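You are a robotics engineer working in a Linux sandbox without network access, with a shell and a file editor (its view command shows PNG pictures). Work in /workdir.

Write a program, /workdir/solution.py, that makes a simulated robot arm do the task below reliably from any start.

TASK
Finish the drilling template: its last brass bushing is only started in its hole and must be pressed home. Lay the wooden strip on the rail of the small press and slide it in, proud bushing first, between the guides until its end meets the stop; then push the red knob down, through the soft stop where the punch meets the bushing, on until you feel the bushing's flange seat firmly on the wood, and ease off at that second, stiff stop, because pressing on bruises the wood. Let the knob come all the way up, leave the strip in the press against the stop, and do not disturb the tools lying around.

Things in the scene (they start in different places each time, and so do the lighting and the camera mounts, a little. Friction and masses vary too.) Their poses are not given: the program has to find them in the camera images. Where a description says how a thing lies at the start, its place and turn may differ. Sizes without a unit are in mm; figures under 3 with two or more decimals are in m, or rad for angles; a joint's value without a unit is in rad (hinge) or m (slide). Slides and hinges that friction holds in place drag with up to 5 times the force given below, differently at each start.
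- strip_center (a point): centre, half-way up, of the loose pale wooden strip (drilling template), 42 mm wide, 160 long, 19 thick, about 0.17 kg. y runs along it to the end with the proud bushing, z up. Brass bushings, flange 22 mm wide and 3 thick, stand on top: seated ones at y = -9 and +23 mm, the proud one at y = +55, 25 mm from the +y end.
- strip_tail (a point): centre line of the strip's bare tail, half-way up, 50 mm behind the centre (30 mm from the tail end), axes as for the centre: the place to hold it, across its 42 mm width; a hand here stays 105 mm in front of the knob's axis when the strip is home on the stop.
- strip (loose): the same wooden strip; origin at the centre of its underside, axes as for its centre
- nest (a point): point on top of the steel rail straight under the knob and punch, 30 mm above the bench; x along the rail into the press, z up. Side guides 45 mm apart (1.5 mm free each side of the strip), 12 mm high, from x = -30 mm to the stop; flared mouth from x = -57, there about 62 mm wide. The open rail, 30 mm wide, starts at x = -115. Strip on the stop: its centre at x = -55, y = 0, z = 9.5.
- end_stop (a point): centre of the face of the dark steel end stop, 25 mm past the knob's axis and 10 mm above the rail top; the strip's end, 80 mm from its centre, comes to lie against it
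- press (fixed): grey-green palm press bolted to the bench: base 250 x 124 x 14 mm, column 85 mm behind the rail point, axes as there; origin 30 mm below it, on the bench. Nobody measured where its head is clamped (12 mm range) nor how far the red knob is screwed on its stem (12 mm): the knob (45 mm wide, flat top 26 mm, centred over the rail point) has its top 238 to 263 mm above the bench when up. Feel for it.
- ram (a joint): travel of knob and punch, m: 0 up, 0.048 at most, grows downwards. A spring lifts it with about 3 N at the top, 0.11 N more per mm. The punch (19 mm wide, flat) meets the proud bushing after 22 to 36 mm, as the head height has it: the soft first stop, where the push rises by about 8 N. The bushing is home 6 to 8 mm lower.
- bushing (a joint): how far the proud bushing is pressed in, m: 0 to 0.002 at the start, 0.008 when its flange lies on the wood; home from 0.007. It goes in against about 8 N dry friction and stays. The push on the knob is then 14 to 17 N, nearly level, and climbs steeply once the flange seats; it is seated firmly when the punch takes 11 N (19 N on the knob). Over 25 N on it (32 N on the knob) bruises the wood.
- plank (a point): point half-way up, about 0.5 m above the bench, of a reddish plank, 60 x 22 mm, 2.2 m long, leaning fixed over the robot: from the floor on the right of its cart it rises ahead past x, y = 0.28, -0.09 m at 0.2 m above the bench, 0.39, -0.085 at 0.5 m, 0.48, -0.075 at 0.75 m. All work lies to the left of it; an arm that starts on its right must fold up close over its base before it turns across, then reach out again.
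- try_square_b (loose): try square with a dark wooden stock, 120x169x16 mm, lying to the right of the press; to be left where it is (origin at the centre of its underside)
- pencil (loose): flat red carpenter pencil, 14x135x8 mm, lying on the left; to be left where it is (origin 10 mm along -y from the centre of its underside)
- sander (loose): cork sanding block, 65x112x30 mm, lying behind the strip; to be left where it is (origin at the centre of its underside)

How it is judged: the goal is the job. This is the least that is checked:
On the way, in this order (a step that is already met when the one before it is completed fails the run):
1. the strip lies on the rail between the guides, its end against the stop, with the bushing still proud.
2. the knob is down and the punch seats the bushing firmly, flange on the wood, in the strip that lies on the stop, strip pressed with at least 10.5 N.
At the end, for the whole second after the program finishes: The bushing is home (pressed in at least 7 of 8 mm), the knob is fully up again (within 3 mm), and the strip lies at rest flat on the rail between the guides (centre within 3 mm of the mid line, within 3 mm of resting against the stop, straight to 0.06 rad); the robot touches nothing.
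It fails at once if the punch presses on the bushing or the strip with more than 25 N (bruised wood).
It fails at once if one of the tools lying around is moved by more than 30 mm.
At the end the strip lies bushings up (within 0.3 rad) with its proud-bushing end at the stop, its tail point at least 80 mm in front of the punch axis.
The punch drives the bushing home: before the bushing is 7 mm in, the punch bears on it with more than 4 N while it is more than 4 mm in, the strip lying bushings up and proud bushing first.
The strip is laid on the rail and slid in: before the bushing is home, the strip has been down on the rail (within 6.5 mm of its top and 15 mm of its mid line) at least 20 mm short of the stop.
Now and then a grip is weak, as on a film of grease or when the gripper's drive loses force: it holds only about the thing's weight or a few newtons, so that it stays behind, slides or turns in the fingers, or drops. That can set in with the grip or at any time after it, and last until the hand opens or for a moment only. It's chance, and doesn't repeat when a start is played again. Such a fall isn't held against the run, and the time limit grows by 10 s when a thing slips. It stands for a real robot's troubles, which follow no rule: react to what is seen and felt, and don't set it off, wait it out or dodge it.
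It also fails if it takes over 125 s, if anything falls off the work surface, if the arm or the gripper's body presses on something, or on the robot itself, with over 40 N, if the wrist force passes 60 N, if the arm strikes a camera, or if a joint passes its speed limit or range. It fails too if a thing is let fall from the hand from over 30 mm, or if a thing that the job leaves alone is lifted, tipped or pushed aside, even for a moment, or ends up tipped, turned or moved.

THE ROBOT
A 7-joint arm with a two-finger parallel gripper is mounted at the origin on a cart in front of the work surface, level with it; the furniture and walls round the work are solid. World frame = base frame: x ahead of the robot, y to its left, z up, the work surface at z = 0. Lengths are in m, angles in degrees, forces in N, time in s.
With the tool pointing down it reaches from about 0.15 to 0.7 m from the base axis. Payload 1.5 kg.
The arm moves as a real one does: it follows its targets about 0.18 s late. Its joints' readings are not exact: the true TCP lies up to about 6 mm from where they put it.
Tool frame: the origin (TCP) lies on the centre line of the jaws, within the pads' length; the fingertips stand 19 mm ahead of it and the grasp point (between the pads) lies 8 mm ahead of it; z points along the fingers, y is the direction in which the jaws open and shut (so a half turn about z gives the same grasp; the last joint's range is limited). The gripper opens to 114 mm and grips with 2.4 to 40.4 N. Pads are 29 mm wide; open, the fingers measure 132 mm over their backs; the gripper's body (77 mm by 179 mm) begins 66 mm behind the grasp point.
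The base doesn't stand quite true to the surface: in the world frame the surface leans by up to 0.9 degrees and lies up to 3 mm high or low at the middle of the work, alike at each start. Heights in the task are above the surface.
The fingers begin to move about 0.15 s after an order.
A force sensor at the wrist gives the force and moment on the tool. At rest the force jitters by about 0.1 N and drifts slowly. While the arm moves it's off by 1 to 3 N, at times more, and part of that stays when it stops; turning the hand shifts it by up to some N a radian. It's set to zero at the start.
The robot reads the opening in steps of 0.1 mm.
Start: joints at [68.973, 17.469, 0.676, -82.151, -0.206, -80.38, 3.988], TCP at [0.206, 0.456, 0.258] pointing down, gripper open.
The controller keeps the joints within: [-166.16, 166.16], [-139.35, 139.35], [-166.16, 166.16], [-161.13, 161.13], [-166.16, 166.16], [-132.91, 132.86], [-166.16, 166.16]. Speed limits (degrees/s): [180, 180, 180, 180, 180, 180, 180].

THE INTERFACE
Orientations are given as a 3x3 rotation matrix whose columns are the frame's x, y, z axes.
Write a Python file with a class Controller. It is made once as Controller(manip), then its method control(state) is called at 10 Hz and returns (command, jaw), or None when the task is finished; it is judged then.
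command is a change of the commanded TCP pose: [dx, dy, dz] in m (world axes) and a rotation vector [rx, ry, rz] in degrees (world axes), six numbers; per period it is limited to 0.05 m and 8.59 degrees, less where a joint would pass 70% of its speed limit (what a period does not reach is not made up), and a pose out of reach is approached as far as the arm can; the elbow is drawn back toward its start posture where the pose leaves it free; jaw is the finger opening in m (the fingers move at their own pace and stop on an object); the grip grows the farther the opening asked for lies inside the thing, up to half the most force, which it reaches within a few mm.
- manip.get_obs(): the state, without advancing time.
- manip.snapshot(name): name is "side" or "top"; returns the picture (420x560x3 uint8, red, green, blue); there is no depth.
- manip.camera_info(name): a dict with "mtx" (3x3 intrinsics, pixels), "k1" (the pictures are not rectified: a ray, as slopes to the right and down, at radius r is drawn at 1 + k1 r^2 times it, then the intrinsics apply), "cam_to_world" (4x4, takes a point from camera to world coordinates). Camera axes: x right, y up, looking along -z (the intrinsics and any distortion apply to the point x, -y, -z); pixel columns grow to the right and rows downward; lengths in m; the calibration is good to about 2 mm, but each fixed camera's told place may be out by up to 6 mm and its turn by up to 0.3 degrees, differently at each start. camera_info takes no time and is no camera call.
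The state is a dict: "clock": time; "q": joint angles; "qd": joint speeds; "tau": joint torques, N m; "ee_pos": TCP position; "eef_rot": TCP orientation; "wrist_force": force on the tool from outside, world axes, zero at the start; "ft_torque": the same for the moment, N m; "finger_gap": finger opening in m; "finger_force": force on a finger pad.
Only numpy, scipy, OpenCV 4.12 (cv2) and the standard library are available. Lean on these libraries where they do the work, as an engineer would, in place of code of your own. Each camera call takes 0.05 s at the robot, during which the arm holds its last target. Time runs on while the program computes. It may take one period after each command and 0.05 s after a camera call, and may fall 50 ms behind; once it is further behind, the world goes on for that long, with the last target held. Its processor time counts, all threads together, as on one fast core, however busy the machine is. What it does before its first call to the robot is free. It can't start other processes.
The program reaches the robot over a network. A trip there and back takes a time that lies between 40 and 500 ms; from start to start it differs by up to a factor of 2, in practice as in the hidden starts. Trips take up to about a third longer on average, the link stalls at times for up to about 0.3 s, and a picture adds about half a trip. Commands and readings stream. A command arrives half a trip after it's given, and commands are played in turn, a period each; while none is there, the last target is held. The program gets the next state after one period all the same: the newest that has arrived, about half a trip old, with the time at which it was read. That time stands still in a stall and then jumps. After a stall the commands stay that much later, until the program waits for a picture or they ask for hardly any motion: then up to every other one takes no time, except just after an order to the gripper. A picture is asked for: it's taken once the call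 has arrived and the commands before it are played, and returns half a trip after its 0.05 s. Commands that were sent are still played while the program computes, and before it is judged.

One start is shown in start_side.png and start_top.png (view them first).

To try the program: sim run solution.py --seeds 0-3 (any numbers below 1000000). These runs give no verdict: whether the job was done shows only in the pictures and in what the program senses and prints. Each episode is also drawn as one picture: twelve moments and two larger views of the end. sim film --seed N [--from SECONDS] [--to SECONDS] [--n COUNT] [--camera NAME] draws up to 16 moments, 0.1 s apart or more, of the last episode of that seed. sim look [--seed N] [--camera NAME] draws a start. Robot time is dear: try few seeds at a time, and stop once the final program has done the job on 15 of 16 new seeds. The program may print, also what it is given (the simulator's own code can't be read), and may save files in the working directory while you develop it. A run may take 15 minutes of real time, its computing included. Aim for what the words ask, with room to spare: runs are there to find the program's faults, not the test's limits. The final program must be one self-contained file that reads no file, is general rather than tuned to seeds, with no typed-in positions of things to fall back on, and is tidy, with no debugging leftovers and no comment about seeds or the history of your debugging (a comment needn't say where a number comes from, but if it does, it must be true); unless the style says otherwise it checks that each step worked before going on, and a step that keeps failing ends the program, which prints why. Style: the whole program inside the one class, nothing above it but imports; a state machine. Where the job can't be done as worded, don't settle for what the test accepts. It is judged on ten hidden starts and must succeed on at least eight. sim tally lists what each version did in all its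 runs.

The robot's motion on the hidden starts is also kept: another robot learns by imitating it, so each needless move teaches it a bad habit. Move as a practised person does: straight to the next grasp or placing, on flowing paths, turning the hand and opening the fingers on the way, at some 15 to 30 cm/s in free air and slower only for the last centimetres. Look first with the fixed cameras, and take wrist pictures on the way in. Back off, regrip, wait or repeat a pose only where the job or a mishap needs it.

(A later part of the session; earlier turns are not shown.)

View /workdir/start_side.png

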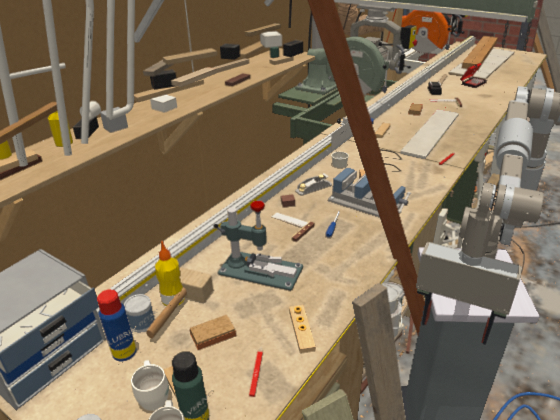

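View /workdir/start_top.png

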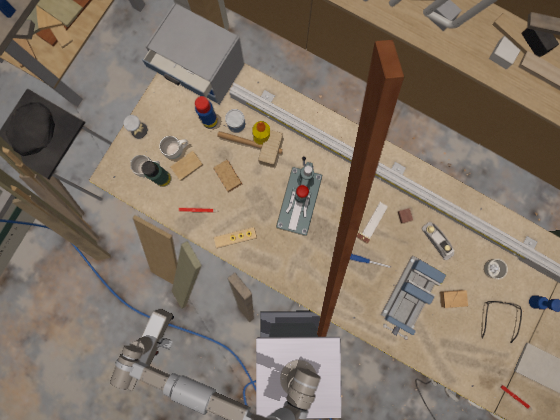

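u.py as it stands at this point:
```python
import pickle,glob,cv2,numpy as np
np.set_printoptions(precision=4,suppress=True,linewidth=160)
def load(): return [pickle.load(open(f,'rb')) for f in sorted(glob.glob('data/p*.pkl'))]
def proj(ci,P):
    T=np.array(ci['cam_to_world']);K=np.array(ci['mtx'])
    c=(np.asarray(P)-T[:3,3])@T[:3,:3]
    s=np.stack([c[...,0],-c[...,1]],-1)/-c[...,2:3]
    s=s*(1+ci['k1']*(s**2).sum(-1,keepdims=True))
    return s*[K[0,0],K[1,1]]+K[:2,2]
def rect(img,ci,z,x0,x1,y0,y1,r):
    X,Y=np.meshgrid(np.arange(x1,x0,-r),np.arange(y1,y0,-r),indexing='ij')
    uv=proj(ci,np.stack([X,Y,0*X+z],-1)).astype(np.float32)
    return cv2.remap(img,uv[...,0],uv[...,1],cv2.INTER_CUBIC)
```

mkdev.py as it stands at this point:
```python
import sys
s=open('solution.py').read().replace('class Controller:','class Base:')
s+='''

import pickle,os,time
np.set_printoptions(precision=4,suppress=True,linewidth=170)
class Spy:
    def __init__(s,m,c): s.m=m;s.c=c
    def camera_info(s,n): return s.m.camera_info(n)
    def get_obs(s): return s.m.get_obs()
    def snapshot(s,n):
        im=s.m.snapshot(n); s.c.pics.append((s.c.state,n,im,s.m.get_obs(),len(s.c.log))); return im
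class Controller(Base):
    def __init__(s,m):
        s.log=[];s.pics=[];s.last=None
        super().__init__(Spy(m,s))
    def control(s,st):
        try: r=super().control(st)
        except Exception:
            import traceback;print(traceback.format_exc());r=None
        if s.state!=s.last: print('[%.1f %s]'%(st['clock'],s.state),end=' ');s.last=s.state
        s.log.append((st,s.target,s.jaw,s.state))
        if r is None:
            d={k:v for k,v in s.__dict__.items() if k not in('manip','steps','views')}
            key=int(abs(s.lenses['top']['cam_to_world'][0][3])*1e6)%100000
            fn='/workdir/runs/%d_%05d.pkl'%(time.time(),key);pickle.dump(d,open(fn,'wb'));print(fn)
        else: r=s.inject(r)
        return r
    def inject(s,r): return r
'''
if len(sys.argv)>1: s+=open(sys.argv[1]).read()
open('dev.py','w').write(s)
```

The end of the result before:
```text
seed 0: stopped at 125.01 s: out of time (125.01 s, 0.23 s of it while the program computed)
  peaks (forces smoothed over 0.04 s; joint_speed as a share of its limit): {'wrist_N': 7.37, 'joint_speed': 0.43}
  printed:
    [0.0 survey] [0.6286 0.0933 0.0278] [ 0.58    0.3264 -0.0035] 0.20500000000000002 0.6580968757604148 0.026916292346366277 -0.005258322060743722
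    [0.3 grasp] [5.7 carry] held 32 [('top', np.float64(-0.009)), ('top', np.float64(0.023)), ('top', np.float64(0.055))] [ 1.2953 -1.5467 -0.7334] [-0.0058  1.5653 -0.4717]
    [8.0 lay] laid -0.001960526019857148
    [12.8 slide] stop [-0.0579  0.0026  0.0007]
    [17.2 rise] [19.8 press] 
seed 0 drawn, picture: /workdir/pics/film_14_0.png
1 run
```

```bash
cd /workdir; sed -i "s/        try: r=super().control(st)/        try: r=super().control(st) if st['clock']<s.TMAX else None/; s/^class Controller(Base):/class Controller(Base):\n    TMAX=float('%s')/; s/^'''\$/'''.replace(\"float('%s')\",os.environ.get('TMAX','90'))/; s/^import sys/import sys,os/" mkdev.py; TMAX=30 python3 mkdev.py; sim run dev.py --seeds 0
cat > show.py <<'E'
from u import *
import sys
f=sys.argv[1] if sys.argv[1]!='-' else sorted(glob.glob('runs/*.pkl'))[-1]
d=pickle.load(open(f,'rb'));N=d['nest'];Ni=np.linalg.inv(N)
a,b=float(sys.argv[2]),float(sys.argv[3]);k=int(sys.argv[4]) if len(sys.argv)>4 else 1
for i,(st,T,jaw,s) in enumerate(d['log']):
    if a<=st['clock']<=b and i%k==0:
        R=N[:3,:3]
        print(i,'%.2f'%st['clock'],s,((Ni@T)[:3,3]*1000).round(1),((st['ee_pos']-T[:3,3])@R*1000).round(1),'F',(st['wrist_force']@R).round(1),'M',(st['ft_torque']@st['eef_rot']).round(2),'%.1f %.1f'%(st['finger_gap']*1000,st['finger_force']))
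E
python3 show.py - 0 30
```

View /workdir/pics/film_15_0.png

```text
seed 0: ran (31.61 s, 0.2 s of it while the program computed)
  peaks (forces smoothed over 0.04 s; joint_speed as a share of its limit): {'wrist_N': 7.28, 'joint_speed': 0.43}
  printed:
    [0.0 survey] [0.6286 0.0933 0.0278] [ 0.58    0.3264 -0.0035] 0.20500000000000002 0.6580968757604148 0.026916292346366277 -0.005258322060743722
    [0.3 grasp] [5.7 carry] held 32 [('top', np.float64(-0.009)), ('top', np.float64(0.023)), ('top', np.float64(0.055))] [ 1.3354 -1.4911 -0.9853] [-0.0114  1.4866 -0.5598]
    [8.0 lay] laid -0.001758768337066119
    [12.7 slide] stop [-0.0578  0.0026  0.0007]
    [17.1 rise] [19.7 press] /workdir/runs/1799215062_40768.pkl
seed 0 drawn, picture: /workdir/pics/film_15_0.png
1 run
0 0.00 survey [-559.1   29.3  226.5] [0. 0. 0.] F [0. 0. 0.] M [-0. -0.  0.] 114.2 0.0
1 0.00 survey [-559.1   29.3  226.5] [0. 0. 0.] F [0. 0. 0.] M [-0. -0.  0.] 114.2 0.0
2 0.06 survey [-559.1   29.3  226.5] [0. 0. 0.] F [0.1 0.1 0.1] M [-0.01 -0.01 -0.01] 114.2 0.0
3 0.17 survey [-559.1   29.3  226.5] [0. 0. 0.] F [-0.   0.1  0.1] M [-0.   -0.01 -0.01] 114.2 0.0
4 0.27 grasp [-554.3   31.6  225.2] [-4.8 -2.3  1.3] F [ 0.1 -0.2 -0.1] M [ 0.   -0.    0.01] 114.2 0.0
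5 1.46 grasp [-545.7   35.7  223. ] [-13.4  -6.4   3.6] F [ 0.1 -0.1 -0.3] M [-0. -0.  0.] 114.2 0.0
6 1.53 grasp [-532.9   41.8  219.5] [-26.2 -12.5   7. ] F [ 0.  -0.   0.1] M [ 0.   -0.    0.01] 114.2 0.0
7 1.63 grasp [-515.6   50.1  214.8] [-43.5 -20.8  11.8] F [ 0.1 -0.2  0.2] M [-0. -0.  0.] 114.2 0.0
8 1.73 grasp [-496.9   59.   209.5] [-62.1 -29.7  17. ] F [-0.4 -0.1 -0.1] M [ 0.03 -0.01 -0.  ] 114.2 0.0
9 1.86 grasp [-480.1   67.1  204.6] [-72.6 -35.6  22.5] F [ 0.6 -0.6  0. ] M [ 0.01 -0.02 -0.01] 106.4 0.0
10 1.98 grasp [-464.5   74.5  199.9] [-77.3 -36.9  25.6] F [ 0.4 -0.5  0. ] M [ 0.    0.02 -0.01] 93.6 0.0
11 2.03 grasp [-449.8   81.5  195.4] [-86.  -41.2  28.7] F [0.4 0.8 0.2] M [ 0.01 -0.01  0.  ] 87.0 0.0
12 2.16 grasp [-435.7   88.3  190.9] [-87.2 -40.7  29. ] F [-1.7 -0.5 -0.4] M [ 0.08 -0.01  0.  ] 73.0 0.0
13 2.25 grasp [-422.    94.8  186.5] [-85.9 -40.1  29.3] F [0.5 0.3 0.9] M [-0.01 -0.01  0.  ] 67.0 0.0
14 2.37 grasp [-408.6  101.2  182. ] [-79.6 -37.2  28.2] F [-0.4 -0.2 -0.5] M [-0.02 -0.    0.02] 66.1 0.0
15 2.43 grasp [-395.5  107.5  177.4] [-81.9 -38.3  29.5] F [ 0.6  0.6 -1.1] M [-0.01  0.   -0.  ] 66.0 0.0
16 2.56 grasp [-382.4  113.8  172.7] [-75.1 -35.4  28.4] F [ 0.4 -0.   0.7] M [-0.01  0.01  0.01] 66.0 0.0
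17 2.63 grasp [-369.4  120.   167.8] [-76.8 -36.4  29.9] F [ 0.6 -0.2  0. ] M [-0.03  0.02 -0.01] 66.0 0.0
18 2.76 grasp [-356.2  126.3  162.7] [-71.6 -34.3  29.4] F [ 0.7  1.8 -1.2] M [-0.03  0.03 -0.  ] 66.0 0.0
19 2.86 grasp [-343.   132.7  157.3] [-70.8 -34.1  30.4] F [ 1.2 -0.5  0.4] M [-0.03  0.03  0.01] 66.0 0.0
20 2.92 grasp [-329.4  139.2  151.4] [-76.4 -36.9  33.6] F [ 1.8  0.6 -0.3] M [-0.02  0.02  0.  ] 66.0 0.0
21 3.03 grasp [-315.5  145.8  145. ] [-75.  -36.   34.6] F [ 2.  -0.7  1.5] M [-0.03  0.03  0.01] 66.0 0.0
22 3.16 grasp [-301.   152.8  137.9] [-73.1 -35.   35.9] F [ 0.7 -0.8 -0.8] M [-0.04  0.04  0.01] 66.0 0.0
23 3.22 grasp [-285.8  160.1  129.6] [-80.7 -38.6  41.3] F [ 1.5 -1.6  0.8] M [-0.03  0.04  0.02] 66.0 0.0
24 3.37 grasp [-269.4  168.   119.6] [-77.4 -37.   43.5] F [ 1.7 -1.6 -0.1] M [-0.04  0.05  0.01] 66.0 0.0
25 3.43 grasp [-252.7  176.1  107.5] [-85.3 -40.8  51.9] F [ 1.  -0.7  1.1] M [-0.04  0.05  0.01] 66.0 0.0
26 3.57 grasp [-238.2  183.1   94.7] [-82.  -38.9  56.8] F [ 2.2 -2.  -0.1] M [-0.03  0.06  0.02] 66.0 0.0
27 3.65 grasp [-226.4  188.8   81.1] [-82.5 -38.8  64.8] F [ 0.6 -1.6 -0.6] M [-0.02  0.06  0.01] 66.0 0.0
28 3.76 grasp [-217.6  193.1   67.1] [-76.6 -35.1  70.6] F [ 1.8 -1.1  0.9] M [-0.02  0.07  0.01] 66.0 0.0
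29 3.86 grasp [-211.8  196.    53.3] [-67.3 -30.2  75.5] F [ 1.3 -0.9 -0. ] M [-0.02  0.06  0.01] 66.0 0.0
30 3.96 grasp [-208.3  197.8   40.2] [-54.2 -24.2  78. ] F [ 0.5 -0.8 -0.3] M [-0.01  0.07  0.02] 66.0 0.0
31 4.06 grasp [-206.5  198.8   28.5] [-39.2 -17.7  77.8] F [ 1.7 -1.7  1.4] M [0.01 0.08 0.02] 66.0 0.0
32 4.15 grasp [-205.7  199.3   18.4] [-25.4 -12.4  76.4] F [ 1.9 -1.9 -0.3] M [0.02 0.07 0.02] 66.0 0.0
33 4.27 grasp [-205.4  199.5   10. ] [-11.   -7.9  68.9] F [ 2.  -2.   0.5] M [0.01 0.1  0.03] 66.0 0.0
34 4.33 grasp [-205.3  199.6    3.3] [-7.5 -5.3 67.3] F [ 0.6 -1.6 -0. ] M [0.01 0.07 0.02] 66.0 0.0
35 4.47 grasp [-205.3  199.7   -1.7] [-1.6 -1.  52.9] F [ 0.6 -1.1 -1.1] M [0.01 0.09 0.03] 66.0 0.0
36 4.56 grasp [-205.2  199.7   -4.9] [ 0.7  2.6 46. ] F [ 1.   0.  -0.6] M [0.02 0.05 0.02] 66.0 0.0
37 4.67 grasp [-205.2  199.8   -6.5] [ 1.9  3.7 35.7] F [ 1.7 -2.  -0.7] M [0.   0.06 0.  ] 66.0 0.0
38 4.76 grasp [-205.2  199.8   -6.5] [ 2.3  3.6 26.3] F [ 1.2 -1.9 -0.2] M [0.02 0.08 0.01] 66.0 0.0
39 4.87 grasp [-205.2  199.8   -6.5] [ 2.5  3.3 17.4] F [ 1.4 -1.7  0. ] M [0.   0.09 0.02] 66.0 0.0
40 4.97 grasp [-205.2  199.8   -6.5] [ 2.7  3.2 11.2] F [ 1.2 -1.4  0.2] M [0.01 0.08 0.02] 66.0 0.0
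41 5.04 grasp [-205.2  199.8   -6.5] [2.8 3.1 7.7] F [ 1.2 -2.  -0.3] M [0.   0.08 0.02] 66.0 0.0
42 5.17 grasp [-205.2  199.8   -6.5] [2.9 2.9 4. ] F [ 1.1 -2.5 -0.3] M [-0.01  0.08  0.02] 66.0 0.0
43 5.26 grasp [-205.2  199.8   -6.5] [2.9 2.7 2.3] F [ 1.3 -1.7  0.1] M [0.01 0.08 0.02] 66.0 0.0
44 5.38 grasp [-205.2  199.8   -6.5] [2.9 2.4 0.4] F [ 0.8 -1.3  0. ] M [0.   0.07 0.01] 62.1 0.0
45 5.47 grasp [-205.2  199.8   -6.5] [ 2.8  2.1 -0.9] F [ 0.6 -1.6  0.2] M [-0.02  0.06  0.01] 52.9 0.1
46 5.53 grasp [-205.2  199.8   -6.5] [ 2.2  1.2 -1.7] F [ 1.  -1.8  0.3] M [-0.03  0.06  0.02] 46.3 0.1
47 5.66 carry [-205.2  199.6   -2.8] [ 1.7  1.  -5.3] F [ 1.1 -1.4 -1.1] M [-0.04  0.1   0.02] 42.2 20.0
48 5.77 carry [-205.2  198.4    5.5] [  2.2   3.  -12.5] F [ 1.3 -1.5 -1.5] M [-0.01  0.04  0.03] 42.2 20.0
49 5.86 carry [-205.1  193.8   18. ] [  2.8   8.6 -24.1] F [ 1.  -1.5 -1.6] M [-0.02  0.01  0.02] 42.2 20.0
50 5.95 carry [-204.7  183.1   32.5] [  3.2  20.3 -37.9] F [ 1.6 -1.  -1.6] M [ 0.03 -0.04  0.01] 42.2 19.9
51 6.05 carry [-204.2  167.6   44.7] [  2.5  35.7 -49.6] F [ 1.1 -1.3 -1.9] M [ 0.02 -0.06  0.02] 42.2 19.9
52 6.12 carry [-203.6  149.9   53.5] [  1.5  52.9 -57.2] F [ 0.8 -1.4 -2.2] M [-0.02 -0.03  0.02] 42.2 20.0
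53 6.28 carry [-202.9  131.3   59.5] [  0.6  70.  -55.2] F [ 0.5 -1.6 -2.3] M [ 0.03 -0.07  0.  ] 42.2 19.9
54 6.36 carry [-202.3  113.    63.3] [ -0.2  85.6 -50.5] F [ 1.2 -1.2 -2.3] M [ 0.04 -0.06  0.02] 42.2 19.9
55 6.47 carry [-201.6   94.6   65.4] [ -1.5  96.4 -38.7] F [ 0.8 -1.9 -1.8] M [ 0.04 -0.07  0.04] 42.2 20.0
56 6.56 carry [-200.9   76.3   65.8] [ -3.8 104.5 -27.3] F [-0.  -3.3 -1.9] M [-0.04 -0.11  0.01] 42.2 20.0
57 6.67 carry [-200.3   59.6   64.9] [ -3.  104.5 -14.6] F [ 2.6 -0.6 -1.7] M [ 0.01 -0.03  0.  ] 42.2 19.9
58 6.77 carry [-199.7   44.7   62.7] [ -2.2 101.8  -4.4] F [ 1.5 -1.6 -2. ] M [-0.   -0.02  0.02] 42.2 19.9
59 6.86 carry [-199.3   31.8   59.6] [-1.7 98.1  3.9] F [ 2.  -1.2 -0.3] M [ 0.01 -0.03  0.03] 42.2 19.9
60 6.95 carry [-198.8   20.9   55.6] [-1.1 92.1 11.3] F [ 0.9 -1.2 -0.8] M [-0.02 -0.03  0.01] 42.2 19.9
61 7.07 carry [-198.5   12.2   50.8] [-0.  79.2 18.1] F [ 1.1 -1.4 -0.9] M [-0.02 -0.04  0.  ] 42.2 19.9
62 7.16 carry [-198.3    6.    45.6] [ 1.4 68.9 23.5] F [0.8 0.8 0.3] M [-0.02 -0.04  0.02] 42.2 19.9
63 7.23 carry [-198.1    2.2   40.4] [ 2.2 59.5 28. ] F [ 0.7  0.2 -1.9] M [-0.02 -0.01  0.02] 42.2 19.9
64 7.37 carry [-198.     0.5   35.9] [ 1.9 41.4 29.4] F [ 1.5 -0.2 -1.5] M [-0.01 -0.03 -0.02] 42.2 19.9
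65 7.45 carry [-198.     0.    32.9] [ 2.2 31.5 29.7] F [ 0.4 -0.2 -1.5] M [-0.05 -0.04  0.  ] 42.2 19.9
66 7.57 carry [-198.     0.    31.5] [ 1.7 20.4 26.2] F [ 1.1 -0.3 -2.1] M [-0.02 -0.06  0.01] 42.2 19.9
67 7.67 carry [-198.     0.    31.5] [ 1.9 13.3 21.1] F [ 0.7 -0.8 -2.4] M [-0.02 -0.06  0.02] 42.2 20.0
68 7.78 carry [-198.     0.    31.5] [ 2.4  7.8 15. ] F [ 1.1 -0.6 -2.1] M [-0.03 -0.05  0.01] 42.2 20.0
69 7.85 carry [-198.     0.    31.5] [ 2.6  5.6 11.9] F [ 1.3 -0.5 -1.8] M [-0.03 -0.07  0.02] 42.2 20.0
70 7.96 lay [-198.5    0.6   29.6] [ 4.3  3.3 11.1] F [ 1.1 -0.8 -1.6] M [-0.05 -0.05  0.  ] 42.2 20.0
71 8.98 lay [-199.1    1.2   27.3] [4.  1.4 6.1] F [ 1.2 -0.8 -1.5] M [-0.02 -0.06  0.01] 42.2 20.0
72 9.09 lay [-199.3    1.5   26.5] [4.2 1.2 7. ] F [ 1.  -0.6 -1.5] M [-0.02 -0.06  0.01] 42.2 20.0
73 9.19 lay [-199.3    1.5   26.5] [4.2 1.2 7. ] F [ 1.2 -0.8 -1.6] M [-0.02 -0.05  0.01] 42.2 20.0
74 9.31 lay [-199.3    1.5   26.5] [4.2 1.5 6.4] F [ 1.6 -0.9 -1.7] M [-0.03 -0.04  0.01] 42.2 20.0
75 9.41 lay [-199.3    1.5   26.5] [4.  2.  5.3] F [ 1.1 -0.7 -1.3] M [-0.02 -0.06  0.01] 42.2 20.0
76 9.45 lay [-199.3    1.5   26.5] [3.8 2.3 4.8] F [ 1.3 -0.6 -1.7] M [-0.02 -0.05  0.02] 42.2 20.0
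77 9.61 lay [-199.3    1.5   26.4] [3.2 2.9 3. ] F [ 1.6 -0.6 -1.5] M [-0.03 -0.06  0.01] 42.2 20.0
78 9.70 lay [-199.3    1.5   26.1] [3.1 2.9 2.8] F [ 1.4 -0.8 -1.6] M [-0.03 -0.05  0.01] 42.2 20.0
79 9.78 lay [-199.3    1.5   25.8] [3.  2.8 2.9] F [ 1.4 -0.8 -1.8] M [-0.04 -0.05  0.01] 42.2 20.0
80 9.90 lay [-199.3    1.5   25.5] [3.  2.7 3. ] F [ 1.1 -0.7 -1.8] M [-0.04 -0.06  0.01] 42.2 20.0
81 10.01 lay [-199.3    1.5   25.4] [2.9 2.5 3. ] F [ 1.3 -0.8 -1.6] M [-0.04 -0.06  0.  ] 42.2 20.0
82 10.07 lay [-199.3    1.5   25.3] [2.8 2.4 3. ] F [ 1.4 -0.9 -1.5] M [-0.02 -0.05  0.01] 42.2 20.0
83 10.20 lay [-199.3    1.5   25. ] [2.8 2.4 3. ] F [ 1.3 -0.7 -1.6] M [-0.01 -0.05  0.02] 42.2 20.0
84 10.27 lay [-199.3    1.5   24.7] [2.8 2.3 3. ] F [ 1.2 -0.6 -1.8] M [-0.02 -0.04  0.01] 42.2 20.0
85 10.38 lay [-199.3    1.5   24.4] [2.8 2.3 3. ] F [ 1.2 -0.8 -1.6] M [-0.02 -0.05  0.01] 42.2 20.0
86 10.50 lay [-199.3    1.5   24.2] [2.7 2.2 3. ] F [ 1.3 -0.5 -1.4] M [-0.02 -0.05  0.01] 42.2 20.0
87 10.60 lay [-199.3    1.5   24. ] [2.7 2.2 3. ] F [ 1.5 -0.4 -1.3] M [-0.03 -0.04  0.02] 42.2 20.0
88 10.68 lay [-199.3    1.5   23.8] [2.7 2.2 3. ] F [ 1.3 -0.6 -1.4] M [-0.02 -0.05  0.02] 42.2 20.0
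89 10.80 lay [-199.3    1.5   23.5] [2.7 2.1 3. ] F [ 1.2 -0.7 -1.7] M [-0.03 -0.05  0.01] 42.2 20.0
90 10.91 lay [-199.3    1.5   23.2] [2.7 2.1 3. ] F [ 1.6 -0.4 -1.6] M [-0.02 -0.06  0.01] 42.2 20.0
91 10.97 lay [-199.3    1.5   23. ] [2.7 2.1 3. ] F [ 1.1 -0.5 -1.6] M [-0.03 -0.05  0.02] 42.2 20.0
92 11.10 lay [-199.3    1.5   22.8] [2.7 2.2 3. ] F [ 1.4 -0.9 -1.7] M [-0.03 -0.06  0.01] 42.2 20.0
93 11.20 lay [-199.3    1.5   22.7] [2.8 2.5 3. ] F [ 1.2 -0.5 -1.8] M [-0.02 -0.06  0.01] 42.2 20.0
94 11.28 lay [-199.3    1.5   22.6] [2.9 2.6 3. ] F [ 1.3 -0.8 -1.9] M [-0.04 -0.05  0.  ] 42.2 20.0
95 11.40 lay [-199.3    1.5   22.3] [2.9 2.7 3. ] F [ 1.1 -0.9 -1.5] M [-0.02 -0.06  0.01] 42.2 20.0
96 11.49 lay [-199.3    1.5   22.2] [3.  2.7 3. ] F [ 1.  -0.7 -1.8] M [-0.03 -0.06  0.01] 42.2 20.0
97 11.60 lay [-199.3    1.5   21.9] [3.  2.7 3. ] F [ 1.1 -0.7 -1.8] M [-0.02 -0.06  0.02] 42.2 20.0
98 11.68 lay [-199.3    1.5   21.8] [3.  2.8 3. ] F [ 1.2 -0.5 -1.5] M [-0.03 -0.06 -0.  ] 42.2 20.0
99 11.77 lay [-199.3    1.5   21.7] [3.  2.8 3. ] F [ 1.3 -0.8 -1.8] M [-0.02 -0.05  0.02] 42.2 19.9
100 11.90 lay [-199.3    1.5   21.7] [3.  2.8 2.8] F [ 1.4 -0.5 -1.9] M [-0.02 -0.06  0.01] 42.2 20.0
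101 11.98 lay [-199.3    1.5   21.7] [3.  2.8 2.6] F [ 1.4 -0.4 -1.7] M [-0.02 -0.04  0.02] 42.2 20.0
102 12.10 lay [-199.3    1.5   21.7] [3.  2.8 2.4] F [ 1.3 -0.7 -2. ] M [-0.01 -0.05  0.01] 42.2 20.0
103 12.19 lay [-199.3    1.5   21.7] [3.  2.8 2.2] F [ 1.3 -0.6 -1.9] M [-0.02 -0.05  0.02] 42.2 20.0
104 12.25 lay [-199.3    1.5   21.7] [3.  2.8 2.2] F [ 1.3 -0.4 -1.8] M [-0.02 -0.04  0.  ] 42.2 20.0
105 12.38 lay [-199.3    1.5   21.7] [3.  2.7 2.1] F [ 1.  -0.3 -1.7] M [-0.02 -0.05  0.01] 42.2 19.9
106 12.49 lay [-199.3    1.5   21.7] [3.  2.8 2.1] F [ 1.1 -0.3 -1.5] M [-0.02 -0.05  0.  ] 42.2 19.9
107 12.60 lay [-199.3    1.5   21.7] [3.  2.8 2.1] F [ 1.6 -0.4 -1.6] M [-0.03 -0.04  0.02] 42.2 20.0
108 12.69 slide [-196.3    1.5   21.8] [0.  2.8 2. ] F [ 1.3 -0.6 -1.7] M [-0.02 -0.05  0.02] 42.2 20.0
109 12.78 slide [-190.5    1.5   21.9] [-5.8  2.8  1.9] F [ 1.1 -0.6 -1.8] M [-0.01 -0.04  0.01] 42.2 19.9
110 12.85 slide [-184.7    1.5   22. ] [-11.6   2.8   1.8] F [ 1.2 -0.6 -1.7] M [-0.02 -0.05  0.01] 42.2 19.9
111 12.99 slide [-178.9    1.5   22.2] [-17.4   2.8   1.7] F [ 1.4 -0.5 -1.4] M [-0.02 -0.05  0.02] 42.2 19.9
112 13.07 slide [-173.1    1.5   22.3] [-23.2   2.8   1.5] F [ 1.3 -0.4 -2. ] M [-0.03 -0.06  0.02] 42.2 20.0
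113 13.19 slide [-167.3    1.5   22.4] [-28.1   3.7   1.4] F [ 1.1 -0.3 -1.7] M [-0.02 -0.06  0.01] 42.2 20.0
114 13.30 slide [-161.5    1.5   22.5] [-32.2   5.    1.4] F [ 0.2  0.  -2.3] M [ 0.06 -0.21 -0.01] 42.2 19.9
115 13.40 slide [-155.7    1.5   22.6] [-31.4   4.1   1.4] F [ 1.2 -0.5 -1.8] M [-0.03 -0.07  0.01] 42.2 20.0
116 13.46 slide [-149.8    1.5   22.7] [-33.1   3.6   1.3] F [ 0.8 -0.4 -1.2] M [-0.03 -0.07  0.01] 42.2 20.0
117 13.59 slide [-144.     1.5   22.9] [-29.4   2.4   1.3] F [ 1.3 -0.5 -2.4] M [-0.01 -0.06  0.02] 42.2 20.0
118 13.68 slide [-138.2    1.5   23. ] [-29.6   1.9   1.3] F [ 1.4 -0.4 -1.5] M [-0.04 -0.03  0.01] 42.2 20.0
119 13.80 slide [-132.4    1.5   23.1] [-28.6   2.1   1.4] F [ 1.2 -1.4 -1.2] M [-0.02 -0.06  0.01] 42.2 20.0
120 13.90 slide [-126.6    1.5   23.2] [-28.6   2.1   1.4] F [ 0.9 -1.2 -1.5] M [-0.02 -0.07  0.01] 42.2 20.0
121 13.98 slide [-120.9    1.5   23.3] [-29.5   2.    1.4] F [ 0.8 -0.9 -0.8] M [-0.02 -0.05  0.01] 42.2 20.0
122 14.11 slide [-116.4    1.5   23.4] [-27.    2.2   1.5] F [ 1.1 -0.5 -1.3] M [-0.03 -0.05  0.01] 42.2 20.0
123 14.18 slide [-113.6    1.5   23.5] [-25.8   2.5   1.5] F [ 0.9 -0.5 -1.5] M [-0.01 -0.06  0.02] 42.2 20.0
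124 14.30 slide [-112.3    1.5   23.5] [-20.5   2.6   1.6] F [ 1.  -0.2 -1.6] M [-0.02 -0.05  0.01] 42.2 20.0
125 14.40 slide [-112.3    1.5   23.5] [-14.8   2.7   1.7] F [ 1.9 -0.9 -2. ] M [-0.02 -0.05  0.01] 42.2 20.0
126 14.47 slide [-112.3    1.5   23.5] [-10.5   2.8   1.8] F [ 1.3 -0.5 -1.6] M [-0.02 -0.04  0.01] 42.2 19.9
127 14.57 slide [-112.3    1.5   23.5] [-5.3  2.7  1.9] F [ 1.5 -0.8 -1.6] M [-0.02 -0.03  0.01] 42.2 20.0
128 14.71 slide [-112.3    1.5   23.5] [-0.3  2.7  2. ] F [ 1.4 -0.6 -1.8] M [-0.02 -0.04  0.02] 42.2 20.0
129 14.81 slide [-112.3    1.5   23.5] [1.7 2.7 2. ] F [ 1.4 -0.2 -1.5] M [-0.02 -0.04  0.01] 42.2 20.0
130 14.89 slide [-112.3    1.5   23.5] [2.4 2.7 2. ] F [ 1.2 -0.8 -1.5] M [-0.02 -0.04  0.02] 42.2 20.0
131 14.97 slide [-111.8    1.5   23.5] [2.1 2.8 2. ] F [ 1.2 -0.7 -1.6] M [-0.03 -0.05  0.  ] 42.2 20.0
132 15.10 slide [-111.3    1.5   23.5] [1.8 2.8 2.1] F [ 1.2 -0.3 -1.7] M [-0.02 -0.05  0.02] 42.2 20.0
133 15.19 slide [-110.8    1.5   23.5] [1.3 2.8 2.1] F [ 1.1 -0.4 -1.7] M [-0.02 -0.07  0.01] 42.2 20.0
134 15.30 slide [-110.3    1.5   23.5] [0.9 2.8 2.1] F [ 1.3 -0.6 -1.8] M [-0.02 -0.06  0.02] 42.2 20.0
135 15.40 slide [-109.8    1.5   23.5] [0.4 2.8 2.1] F [ 1.1 -0.6 -1.7] M [-0.02 -0.06  0.01] 42.2 19.9
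136 15.51 slide [-109.3    1.5   23.5] [-0.   2.8  2. ] F [ 0.9 -0.9 -1.8] M [-0.04 -0.12  0.02] 42.2 20.0
137 15.61 slide [-108.8    1.5   23.5] [-0.5  3.   1.9] F [ 0.8 -0.9 -1.8] M [-0.06 -0.14  0.02] 42.2 20.0
138 15.69 slide [-108.3    1.5   23.5] [-1.1  3.3  1.9] F [ 0.9 -0.9 -2. ] M [-0.07 -0.15  0.01] 42.2 20.0
139 15.81 slide [-107.8    1.5   23.5] [-1.6  3.3  1.9] F [ 0.5 -1.4 -1.6] M [-0.15 -0.2   0.05] 42.2 20.0
140 15.86 slide [-107.3    1.5   23.5] [-2.   3.3  1.8] F [-0.1 -1.2 -1.7] M [-0.15 -0.28  0.05] 42.2 20.0
141 15.97 slide [-106.8    1.5   23.5] [-2.5  3.1  1.6] F [-1.3 -1.1 -1.6] M [-0.17 -0.5   0.05] 42.2 20.0
142 16.10 slide [-106.8    1.5   23.5] [-2.4  3.1  1.4] F [-2.6 -1.2 -1.1] M [-0.22 -0.78  0.04] 42.2 20.0
143 16.20 slide [-106.8    1.5   23.5] [-2.3  3.   1.3] F [-4.  -1.7 -1.5] M [-0.24 -1.01  0.05] 42.2 20.0
144 16.27 slide [-106.8    1.5   23.5] [-2.3  3.   1.2] F [-4.7 -1.8 -1.1] M [-0.26 -1.11  0.04] 42.2 20.0
145 16.40 slide [-106.8    1.5   23.5] [-2.3  3.   1. ] F [-5.4 -2.2 -1.1] M [-0.28 -1.19  0.05] 42.2 20.0
146 16.49 slide [-106.8    1.5   23.5] [-2.3  3.   0.9] F [-5.4 -2.1 -1. ] M [-0.29 -1.24  0.04] 42.2 20.0
147 16.59 slide [-106.8    1.5   23.5] [-2.3  3.   0.9] F [-5.6 -2.2 -1.1] M [-0.3  -1.26  0.05] 42.2 20.0
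148 16.70 slide [-106.8    1.5   23.5] [-2.3  3.   0.9] F [-5.6 -2.1 -1. ] M [-0.31 -1.26  0.05] 42.2 20.0
149 16.78 slide [-106.8    1.5   23.5] [-2.3  3.   0.9] F [-5.7 -2.2 -0.9] M [-0.31 -1.26  0.05] 42.2 20.0
150 16.88 slide [-106.8    1.5   23.5] [-2.2  3.   0.9] F [-5.8 -1.9 -1. ] M [-0.32 -1.28  0.05] 42.2 20.0
151 16.99 slide [-106.8    1.5   23.5] [-2.3  3.   0.9] F [-5.6 -2.2 -0.8] M [-0.32 -1.26  0.06] 42.2 20.0
152 17.09 rise [-106.8    1.4   28.2] [-2.2  3.  -3.9] F [-5.7 -2.1 -0.7] M [-0.32 -1.27  0.05] 42.2 20.0
153 17.20 rise [-106.9    1.3   37.4] [  2.9   4.6 -12. ] F [ 3.1 -1.  -0.5] M [-0.12  0.05  0.01] 44.7 0.4
154 17.30 rise [-106.9    1.2   51.2] [  8.8   3.7 -24.3] F [ 2.2 -1.9 -0. ] M [-0.11  0.19  0.02] 54.3 0.0
155 17.39 rise [-106.9    1.    69.8] [  7.1   2.7 -43. ] F [ 1.2 -0.7 -0.2] M [-0.03  0.01  0.02] 57.4 0.0
156 17.50 rise [-106.8    0.7   93.1] [  7.7   4.4 -66.3] F [ 1.4 -0.3 -0.1] M [0.01 0.07 0.02] 57.9 0.0
157 17.58 rise [-106.4    0.4  120. ] [  6.1   2.7 -93.2] F [ 1.  -0.4 -0.8] M [-0.03  0.03  0.01] 58.0 0.0
158 17.68 rise [-105.5    0.1  147.2] [   4.3    1.6 -117.2] F [ 0.5 -0.6 -0.9] M [-0.03  0.06  0.01] 58.0 0.0
159 17.77 rise [-103.9   -0.2  173.3] [   2.1    2.3 -133.2] F [ 0.9 -0.4 -0.9] M [-0.03  0.04  0.01] 58.0 0.0
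160 17.87 rise [-101.2   -0.4  197.6] [  -0.8    3.1 -143.8] F [ 1.2  0.2 -0.5] M [-0.02  0.05  0.01] 58.0 0.0
161 18.00 rise [-97.   -0.7 220.1] [  -5.4    3.9 -140.5] F [ 0.  -0.4 -1. ] M [-0.03  0.05  0.02] 55.6 0.0
162 18.08 rise [-90.6  -0.8 240.3] [ -12.2    4.8 -141. ] F [ 1.1  0.2 -0.6] M [-0.02  0.04  0.01] 47.5 0.0
163 18.18 rise [-81.3  -0.9 257.4] [ -20.3    4.8 -132.4] F [ 1.5 -2.2 -1.1] M [-0.03  0.04  0.01] 36.5 0.0
164 18.31 rise [-68.5  -1.  269.8] [ -32.3    5.2 -112.2] F [ 1.4 -0.6  0.6] M [-0.02  0.01  0.01] 22.5 0.0
165 18.38 rise [-53.7  -0.9 276. ] [ -46.5    4.8 -101.5] F [1.4 0.6 1.5] M [-0.01  0.    0.01] 14.9 0.0
166 18.50 rise [-39.2  -0.8 277. ] [-57.9   3.6 -72.7] F [ 1.1 -1.2 -0.3] M [-0.02 -0.01  0.01] 2.2 0.0
167 18.60 rise [-26.5  -0.6 274.6] [-66.5   3.8 -48.6] F [-0.6 -0.7  0.2] M [-0.03 -0.04  0.02] 0.5 0.0
168 18.70 rise [-16.1  -0.5 270.3] [-71.1   4.9 -25.5] F [ 1.5 -0.2  0.1] M [-0.02 -0.08  0.01] 0.5 0.0
169 18.80 rise [ -8.1  -0.3 265. ] [-68.7   4.3  -4.3] F [0.2 0.4 0.4] M [-0.02 -0.1   0.01] 0.5 0.0
170 18.88 rise [ -2.5  -0.2 259.4] [-65.8   4.6  12. ] F [-0.   0.5  0.7] M [-0.02 -0.1   0.01] 0.5 0.0
171 19.00 rise [  0.8  -0.1 254.1] [-51.7   4.3  25.1] F [ 1.6 -1.5  0.5] M [-0.   -0.11  0.01] 0.5 0.0
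172 19.11 rise [  2.3  -0.1 249.8] [-37.4   3.4  28.6] F [ 1.1 -1.3  0.5] M [-0.02 -0.12  0.02] 0.5 0.0
173 19.16 rise [  2.8  -0.  246.8] [-31.1   2.8  29.9] F [ 0.6 -1.4  0.9] M [-0.02 -0.13  0.01] 0.5 0.0
174 19.27 rise [  2.8   0.  245.4] [-16.7   1.2  26.1] F [ 0.5 -1.1  0.1] M [-0.   -0.13  0.01] 0.5 0.0
175 19.40 rise [  2.8   0.  245.4] [-6.5  1.  19.6] F [ 1.5 -0.9 -0.6] M [-0.02 -0.11  0.02] 0.5 0.0
176 19.49 rise [  2.8   0.  245.4] [-2.   1.7 15. ] F [ 1.9 -0.7  0. ] M [-0.03 -0.13 -0.  ] 0.5 0.0
177 19.58 rise [  2.8   0.  245.4] [ 1.4  3.2 12.3] F [ 1.7 -0.   0.2] M [ 0.   -0.12  0.01] 0.5 0.0
178 19.70 press [  2.8   0.  244.4] [2.9 3.4 9. ] F [ 1.5 -0.6 -0.3] M [-0.02 -0.14  0.01] 0.5 0.0
179 20.73 press [  2.8   0.  243.4] [2.9 2.8 4.1] F [ 1.  -0.5  0.3] M [-0.02 -0.14  0.01] 0.5 0.0
180 20.82 press [  2.8   0.  242.4] [2.9 2.8 5.1] F [ 1.4 -0.7  0.4] M [-0.02 -0.14  0.01] 0.5 0.0
181 20.93 press [  2.8   0.  241.4] [2.9 2.8 6.1] F [ 1.1 -0.5  0.2] M [-0.02 -0.14  0.01] 0.5 0.0
182 21.03 press [  2.8   0.  240.4] [2.9 2.9 6.8] F [ 1.2 -0.5  0.3] M [-0.02 -0.14  0.02] 0.5 0.0
183 21.07 press [  2.8   0.  239.4] [2.9 2.9 7.6] F [ 1.3 -0.6  0.4] M [-0.02 -0.14  0.01] 0.5 0.0
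184 21.23 press [  2.8   0.  238.4] [3.1 2.6 7.4] F [ 1.8 -0.4  0.4] M [-0.02 -0.15  0.01] 0.5 0.0
185 21.32 press [  2.8   0.  237.4] [3.2 2.6 7.3] F [ 0.8 -0.4 -0.2] M [-0.02 -0.15  0.01] 0.5 0.0
186 21.41 press [  2.8   0.  236.4] [3.3 2.5 7.3] F [ 0.6 -0.2  0.7] M [-0.02 -0.14  0.01] 0.5 0.0
187 21.52 press [  2.8   0.  235.4] [3.4 2.4 7.3] F [ 1.1 -0.7  0.5] M [-0.01 -0.15  0.01] 0.5 0.0
188 21.62 press [  2.8   0.  234.4] [3.5 2.3 7.3] F [ 1.1 -0.4  0.1] M [-0.02 -0.14  0.01] 0.5 0.0
189 21.73 press [  2.8   0.  233.4] [3.6 2.2 7.1] F [ 1.2 -0.3  0.1] M [-0.02 -0.14  0.01] 0.5 0.0
190 21.82 press [  2.8   0.  232.4] [3.6 2.1 7.2] F [ 1.6 -0.2  0.2] M [-0.03 -0.13  0.01] 0.5 0.0
191 21.93 press [  2.8   0.  231.4] [3.5 2.2 7.2] F [ 1.3 -0.4  0.9] M [-0.03 -0.14  0.  ] 0.5 0.0
192 22.02 press [  2.8   0.  230.4] [3.3 2.4 7.3] F [ 1.2 -0.5  0.4] M [-0.02 -0.14 -0.  ] 0.5 0.0
193 22.12 press [  2.8   0.  229.4] [3.2 2.6 7.4] F [ 1.  -0.9  1.9] M [-0.04 -0.14  0.01] 0.5 0.9
194 22.15 press [  2.8   0.  228.9] [3.2 2.6 8. ] F [ 0.5 -0.9  1.4] M [-0.06 -0.16  0.  ] 0.5 0.6
195 22.15 press [  2.8   0.  228.9] [3.2 2.6 8. ] F [ 0.5 -0.9  1.4] M [-0.06 -0.16  0.  ] 0.5 0.6
196 22.43 press [  2.8   0.  228.9] [3.2 2.7 6. ] F [ 0.5 -1.   4.1] M [-0.16 -0.14  0.  ] 0.5 1.8
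197 22.53 press [  2.8   0.  228.9] [3.2 2.7 5.1] F [ 0.5 -1.1  4. ] M [-0.16 -0.14  0.  ] 0.5 1.8
198 22.60 press [  2.8   0.  228.9] [3.2 2.7 4.6] F [ 0.  -1.4  4.3] M [-0.17 -0.14 -0.  ] 0.5 1.9
199 22.73 press [  2.8   0.  228.9] [3.2 2.7 3.3] F [ 0.5 -1.5  4. ] M [-0.15 -0.13  0.01] 0.5 1.9
200 22.82 press [  2.8   0.  228.6] [3.2 2.7 3. ] F [ 0.5 -0.7  3.8] M [-0.15 -0.11 -0.  ] 0.5 2.0
201 22.92 press [  2.8   0.  228.2] [3.2 2.6 3. ] F [ 0.5 -1.1  4.3] M [-0.15 -0.1   0.  ] 0.5 2.0
202 23.00 press [  2.8   0.  228.1] [3.2 2.7 3. ] F [ 0.6 -1.2  4.2] M [-0.15 -0.09  0.02] 0.5 2.0
203 23.13 press [  2.8   0.  228.1] [3.2 2.7 3. ] F [ 0.8 -1.2  4.3] M [-0.16 -0.07 -0.  ] 0.5 2.0
204 23.23 press [  2.8   0.  228. ] [3.2 2.7 3. ] F [ 0.3 -1.2  4.3] M [-0.17 -0.07 -0.01] 0.5 2.0
205 23.32 press [  2.8   0.  227.8] [3.2 2.7 3. ] F [ 0.7 -1.2  4.4] M [-0.17 -0.05 -0.01] 0.5 2.0
206 23.43 press [  2.8   0.  227.5] [3.2 2.7 3. ] F [ 0.8 -1.2  4.4] M [-0.16 -0.06  0.  ] 0.5 2.0
207 23.52 press [  2.8   0.  227.3] [3.2 2.7 3. ] F [ 0.5 -1.1  4.3] M [-0.16 -0.04  0.01] 0.5 2.0
208 23.62 press [  2.8   0.  227.2] [3.2 2.7 3. ] F [ 0.8 -1.4  4.3] M [-0.17 -0.03  0.01] 0.5 2.0
209 23.69 press [  2.8   0.  227.2] [3.2 2.7 3. ] F [ 0.9 -1.6  4.4] M [-0.17 -0.01  0.  ] 0.5 2.0
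210 23.81 press [  2.8   0.  227. ] [3.2 2.7 3. ] F [ 1.  -1.4  4.4] M [-0.17 -0.01  0.  ] 0.5 2.0
211 23.92 press [  2.8   0.  226.8] [3.2 2.7 3. ] F [ 1.2 -1.5  4.3] M [-0.18  0.    0.  ] 0.5 2.0
212 24.02 press [  2.8   0.  226.6] [3.2 2.7 3. ] F [ 0.8 -1.4  4.1] M [-0.19  0.   -0.  ] 0.5 2.1
213 24.06 press [  2.8   0.  226.5] [3.2 2.7 3. ] F [ 1.2 -1.4  4.2] M [-0.19  0.03  0.  ] 0.5 2.1
214 24.06 press [  2.8   0.  226.5] [3.2 2.7 3. ] F [ 1.2 -1.4  4.2] M [-0.19  0.03  0.  ] 0.5 2.1
215 24.32 press [  2.8   0.  226.2] [3.2 2.7 3. ] F [ 1.2 -1.4  4.3] M [-0.18  0.04  0.01] 0.5 2.1
216 24.38 press [  2.8   0.  226.1] [3.2 2.7 3. ] F [ 1.4 -1.7  4.2] M [-0.18  0.06  0.01] 0.5 2.1
217 24.50 press [  2.8   0.  225.9] [3.2 2.7 3. ] F [ 1.5 -1.7  4.4] M [-0.19  0.06 -0.01] 0.5 2.1
218 24.61 press [  2.8   0.  225.8] [3.2 2.7 3. ] F [ 1.5 -1.2  4.7] M [-0.19  0.07  0.  ] 0.5 2.1
219 24.71 press [  2.8   0.  225.7] [3.2 2.7 3. ] F [ 1.5 -1.6  4.4] M [-0.19  0.08 -0.  ] 0.5 2.1
220 24.78 press [  2.8   0.  225.6] [3.2 2.7 3. ] F [ 1.2 -1.7  4.5] M [-0.2   0.08  0.01] 0.5 2.1
221 24.93 press [  2.8   0.  225.3] [3.2 2.7 3. ] F [ 1.3 -1.5  4.5] M [-0.2  0.1  0. ] 0.5 2.1
222 25.02 press [  2.8   0.  225.1] [3.1 2.7 3. ] F [ 1.6 -1.4  4.4] M [-0.2   0.12 -0.  ] 0.5 2.1
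223 25.11 press [  2.8   0.  225. ] [3.1 2.7 3. ] F [ 1.5 -1.6  4.2] M [-0.2   0.11 -0.  ] 0.5 2.1
224 25.19 press [  2.8   0.  224.9] [3.1 2.7 3. ] F [ 1.6 -1.4  4.5] M [-0.21  0.12  0.  ] 0.5 2.1
225 25.31 press [  2.8   0.  224.8] [3.1 2.7 3. ] F [ 1.7 -1.6  4.9] M [-0.21  0.12 -0.01] 0.5 2.2
226 25.43 press [  2.8   0.  224.5] [3.1 2.7 3. ] F [ 1.7 -1.5  4.7] M [-0.21  0.12 -0.01] 0.5 2.2
227 25.53 press [  2.8   0.  224.4] [3.1 2.7 3. ] F [ 1.6 -1.6  4.8] M [-0.22  0.14 -0.  ] 0.5 2.2
228 25.62 press [  2.8   0.  224.2] [3.1 2.7 3. ] F [ 2.  -1.6  4.5] M [-0.21  0.15 -0.  ] 0.5 2.2
229 25.73 press [  2.8   0.  224.1] [3.1 2.7 3. ] F [ 1.7 -1.7  5.1] M [-0.22  0.16 -0.  ] 0.5 2.2
230 25.78 press [  2.8   0.  224. ] [3.1 2.7 3. ] F [ 1.8 -1.3  4.8] M [-0.22  0.17 -0.  ] 0.5 2.2
231 25.78 press [  2.8   0.  224. ] [3.1 2.7 3. ] F [ 1.8 -1.3  4.8] M [-0.22  0.17 -0.  ] 0.5 2.2
232 26.02 press [  2.8   0.  223.6] [3.1 2.7 3. ] F [ 1.9 -1.7  4.9] M [-0.23  0.17  0.01] 0.5 2.2
233 26.12 press [  2.8   0.  223.5] [3.1 2.7 3. ] F [ 2.  -1.6  4.9] M [-0.23  0.19 -0.01] 0.5 2.2
234 26.20 press [  2.8   0.  223.4] [3.1 2.7 3. ] F [ 1.8 -2.   4.8] M [-0.23  0.19  0.02] 0.5 2.2
235 26.32 press [  2.8   0.  223.2] [3.1 2.7 3. ] F [ 1.8 -1.9  4.9] M [-0.23  0.2  -0.  ] 0.5 2.2
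236 26.43 press [  2.8   0.  223.1] [3.1 2.7 3. ] F [ 2.1 -1.9  4.7] M [-0.24  0.2   0.  ] 0.5 2.2
237 26.52 press [  2.8   0.  222.9] [3.1 2.7 3. ] F [ 1.8 -1.6  4.9] M [-0.25  0.22  0.  ] 0.5 2.3
238 26.62 press [  2.8   0.  222.7] [3.1 2.7 3. ] F [ 2.4 -1.9  5. ] M [-0.25  0.22 -0.  ] 0.5 2.3
239 26.73 press [  2.8   0.  222.5] [3.1 2.7 3. ] F [ 2.1 -1.8  5. ] M [-0.25  0.22 -0.01] 0.5 2.3
240 26.83 press [  2.8   0.  222.4] [3.1 2.7 3. ] F [ 2.  -1.9  5.1] M [-0.25  0.23  0.  ] 0.5 2.3
241 26.92 press [  2.8   0.  222.3] [3.1 2.7 3. ] F [ 2.1 -1.9  4.8] M [-0.26  0.23 -0.  ] 0.5 2.3
242 26.92 press [  2.8   0.  222.3] [3.1 2.7 3. ] F [ 2.1 -1.9  4.8] M [-0.26  0.23 -0.  ] 0.5 2.3
243 27.09 press [  2.8   0.  221.9] [3.1 2.7 3. ] F [ 2.3 -1.8  4.9] M [-0.26  0.24  0.  ] 0.5 2.3
244 27.23 press [  2.8   0.  221.7] [3.1 2.7 3. ] F [ 1.9 -1.8  4.9] M [-0.26  0.23  0.01] 0.5 2.3
245 27.30 press [  2.8   0.  221.7] [3.1 2.7 3. ] F [ 2.3 -1.7  4.8] M [-0.25  0.24  0.  ] 0.5 2.3
246 27.41 press [  2.8   0.  221.6] [3.1 2.7 3. ] F [ 2.2 -2.   5.2] M [-0.25  0.24 -0.  ] 0.5 2.3
247 27.52 press [  2.8   0.  221.4] [3.1 2.7 3. ] F [ 2.2 -1.7  4.9] M [-0.25  0.24 -0.  ] 0.5 2.3
248 27.62 press [  2.8   0.  221.3] [3.1 2.7 3. ] F [ 2.3 -1.8  5.2] M [-0.25  0.23 -0.  ] 0.5 2.3
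249 27.72 press [  2.8   0.  221.1] [3.1 2.7 3. ] F [ 2.1 -1.6  4.8] M [-0.25  0.24  0.  ] 0.5 2.4
250 27.82 press [  2.8   0.  220.9] [3.1 2.7 3. ] F [ 2.2 -1.7  5.1] M [-0.25  0.23 -0.  ] 0.5 2.4
251 27.92 press [  2.8   0.  220.8] [3.1 2.7 3. ] F [ 2.1 -1.9  5.1] M [-0.26  0.23 -0.02] 0.5 2.4
252 28.02 press [  2.8   0.  220.7] [3.1 2.7 3. ] F [ 1.8 -1.7  4.9] M [-0.26  0.23  0.  ] 0.5 2.4
253 28.12 press [  2.8   0.  220.5] [3.1 2.7 3. ] F [ 2.  -1.4  4.9] M [-0.26  0.23 -0.  ] 0.5 2.4
254 28.23 press [  2.8   0.  220.4] [3.1 2.7 3. ] F [ 1.9 -1.8  5.1] M [-0.27  0.24 -0.  ] 0.5 2.4
255 28.32 press [  2.8   0.  220.2] [3.1 2.7 3. ] F [ 1.7 -1.7  4.9] M [-0.25  0.23 -0.  ] 0.5 2.4
256 28.40 press [  2.8   0.  220.1] [3.1 2.7 3. ] F [ 2.  -1.8  5.2] M [-0.24  0.22  0.  ] 0.5 2.4
257 28.42 press [  2.8   0.  220.1] [3.1 2.7 3. ] F [ 1.6 -1.8  5.5] M [-0.26  0.22 -0.01] 0.5 2.4
258 28.42 press [  2.8   0.  220.1] [3.1 2.7 3. ] F [ 1.6 -1.8  5.5] M [-0.26  0.22 -0.01] 0.5 2.4
259 28.69 press [  2.8   0.  219.7] [3.1 2.7 3. ] F [ 2.  -1.8  5.2] M [-0.25  0.22  0.  ] 0.5 2.4
260 28.80 press [  2.8   0.  219.6] [3.1 2.7 3. ] F [ 2.2 -1.6  5.1] M [-0.25  0.22  0.  ] 0.5 2.4
261 28.93 press [  2.8   0.  219.5] [3.1 2.7 3. ] F [ 2.1 -1.8  5.3] M [-0.24  0.22  0.  ] 0.5 2.4
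262 29.02 press [  2.8   0.  219.3] [3.1 2.7 3. ] F [ 2.1 -1.5  5.6] M [-0.25  0.22 -0.  ] 0.5 2.4
263 29.11 press [  2.8   0.  219.2] [3.1 2.7 3. ] F [ 2.  -1.9  5.4] M [-0.26  0.21 -0.01] 0.5 2.5
264 29.23 press [  2.8   0.  219. ] [3.1 2.7 3. ] F [ 2.  -2.2  5. ] M [-0.26  0.23 -0.  ] 0.5 2.5
265 29.29 press [  2.8   0.  218.9] [3.1 2.7 3. ] F [ 2.3 -1.9  5.1] M [-0.26  0.22  0.  ] 0.5 2.5
266 29.38 press [  2.8   0.  218.7] [3.1 2.7 3. ] F [ 2.2 -1.9  5.1] M [-0.26  0.22  0.  ] 0.5 2.5
267 29.47 press [  2.8   0.  218.6] [3.1 2.7 3. ] F [ 1.9 -1.6  5.6] M [-0.27  0.21 -0.01] 0.5 2.5
268 29.62 press [  2.8   0.  218.4] [3.1 2.7 3. ] F [ 1.6 -1.8  5.2] M [-0.26  0.22 -0.  ] 0.5 2.5
269 29.73 press [  2.8   0.  218.2] [3.1 2.7 3. ] F [ 2.  -1.7  5.4] M [-0.26  0.22  0.  ] 0.5 2.5
270 29.82 press [  2.8   0.  218.1] [3.1 2.7 3. ] F [ 1.6 -1.5  5.4] M [-0.25  0.22  0.01] 0.5 2.5
271 29.91 press [  2.8   0.  218. ] [3.1 2.7 3. ] F [ 1.9 -1.5  5. ] M [-0.25  0.21 -0.01] 0.5 2.5
```

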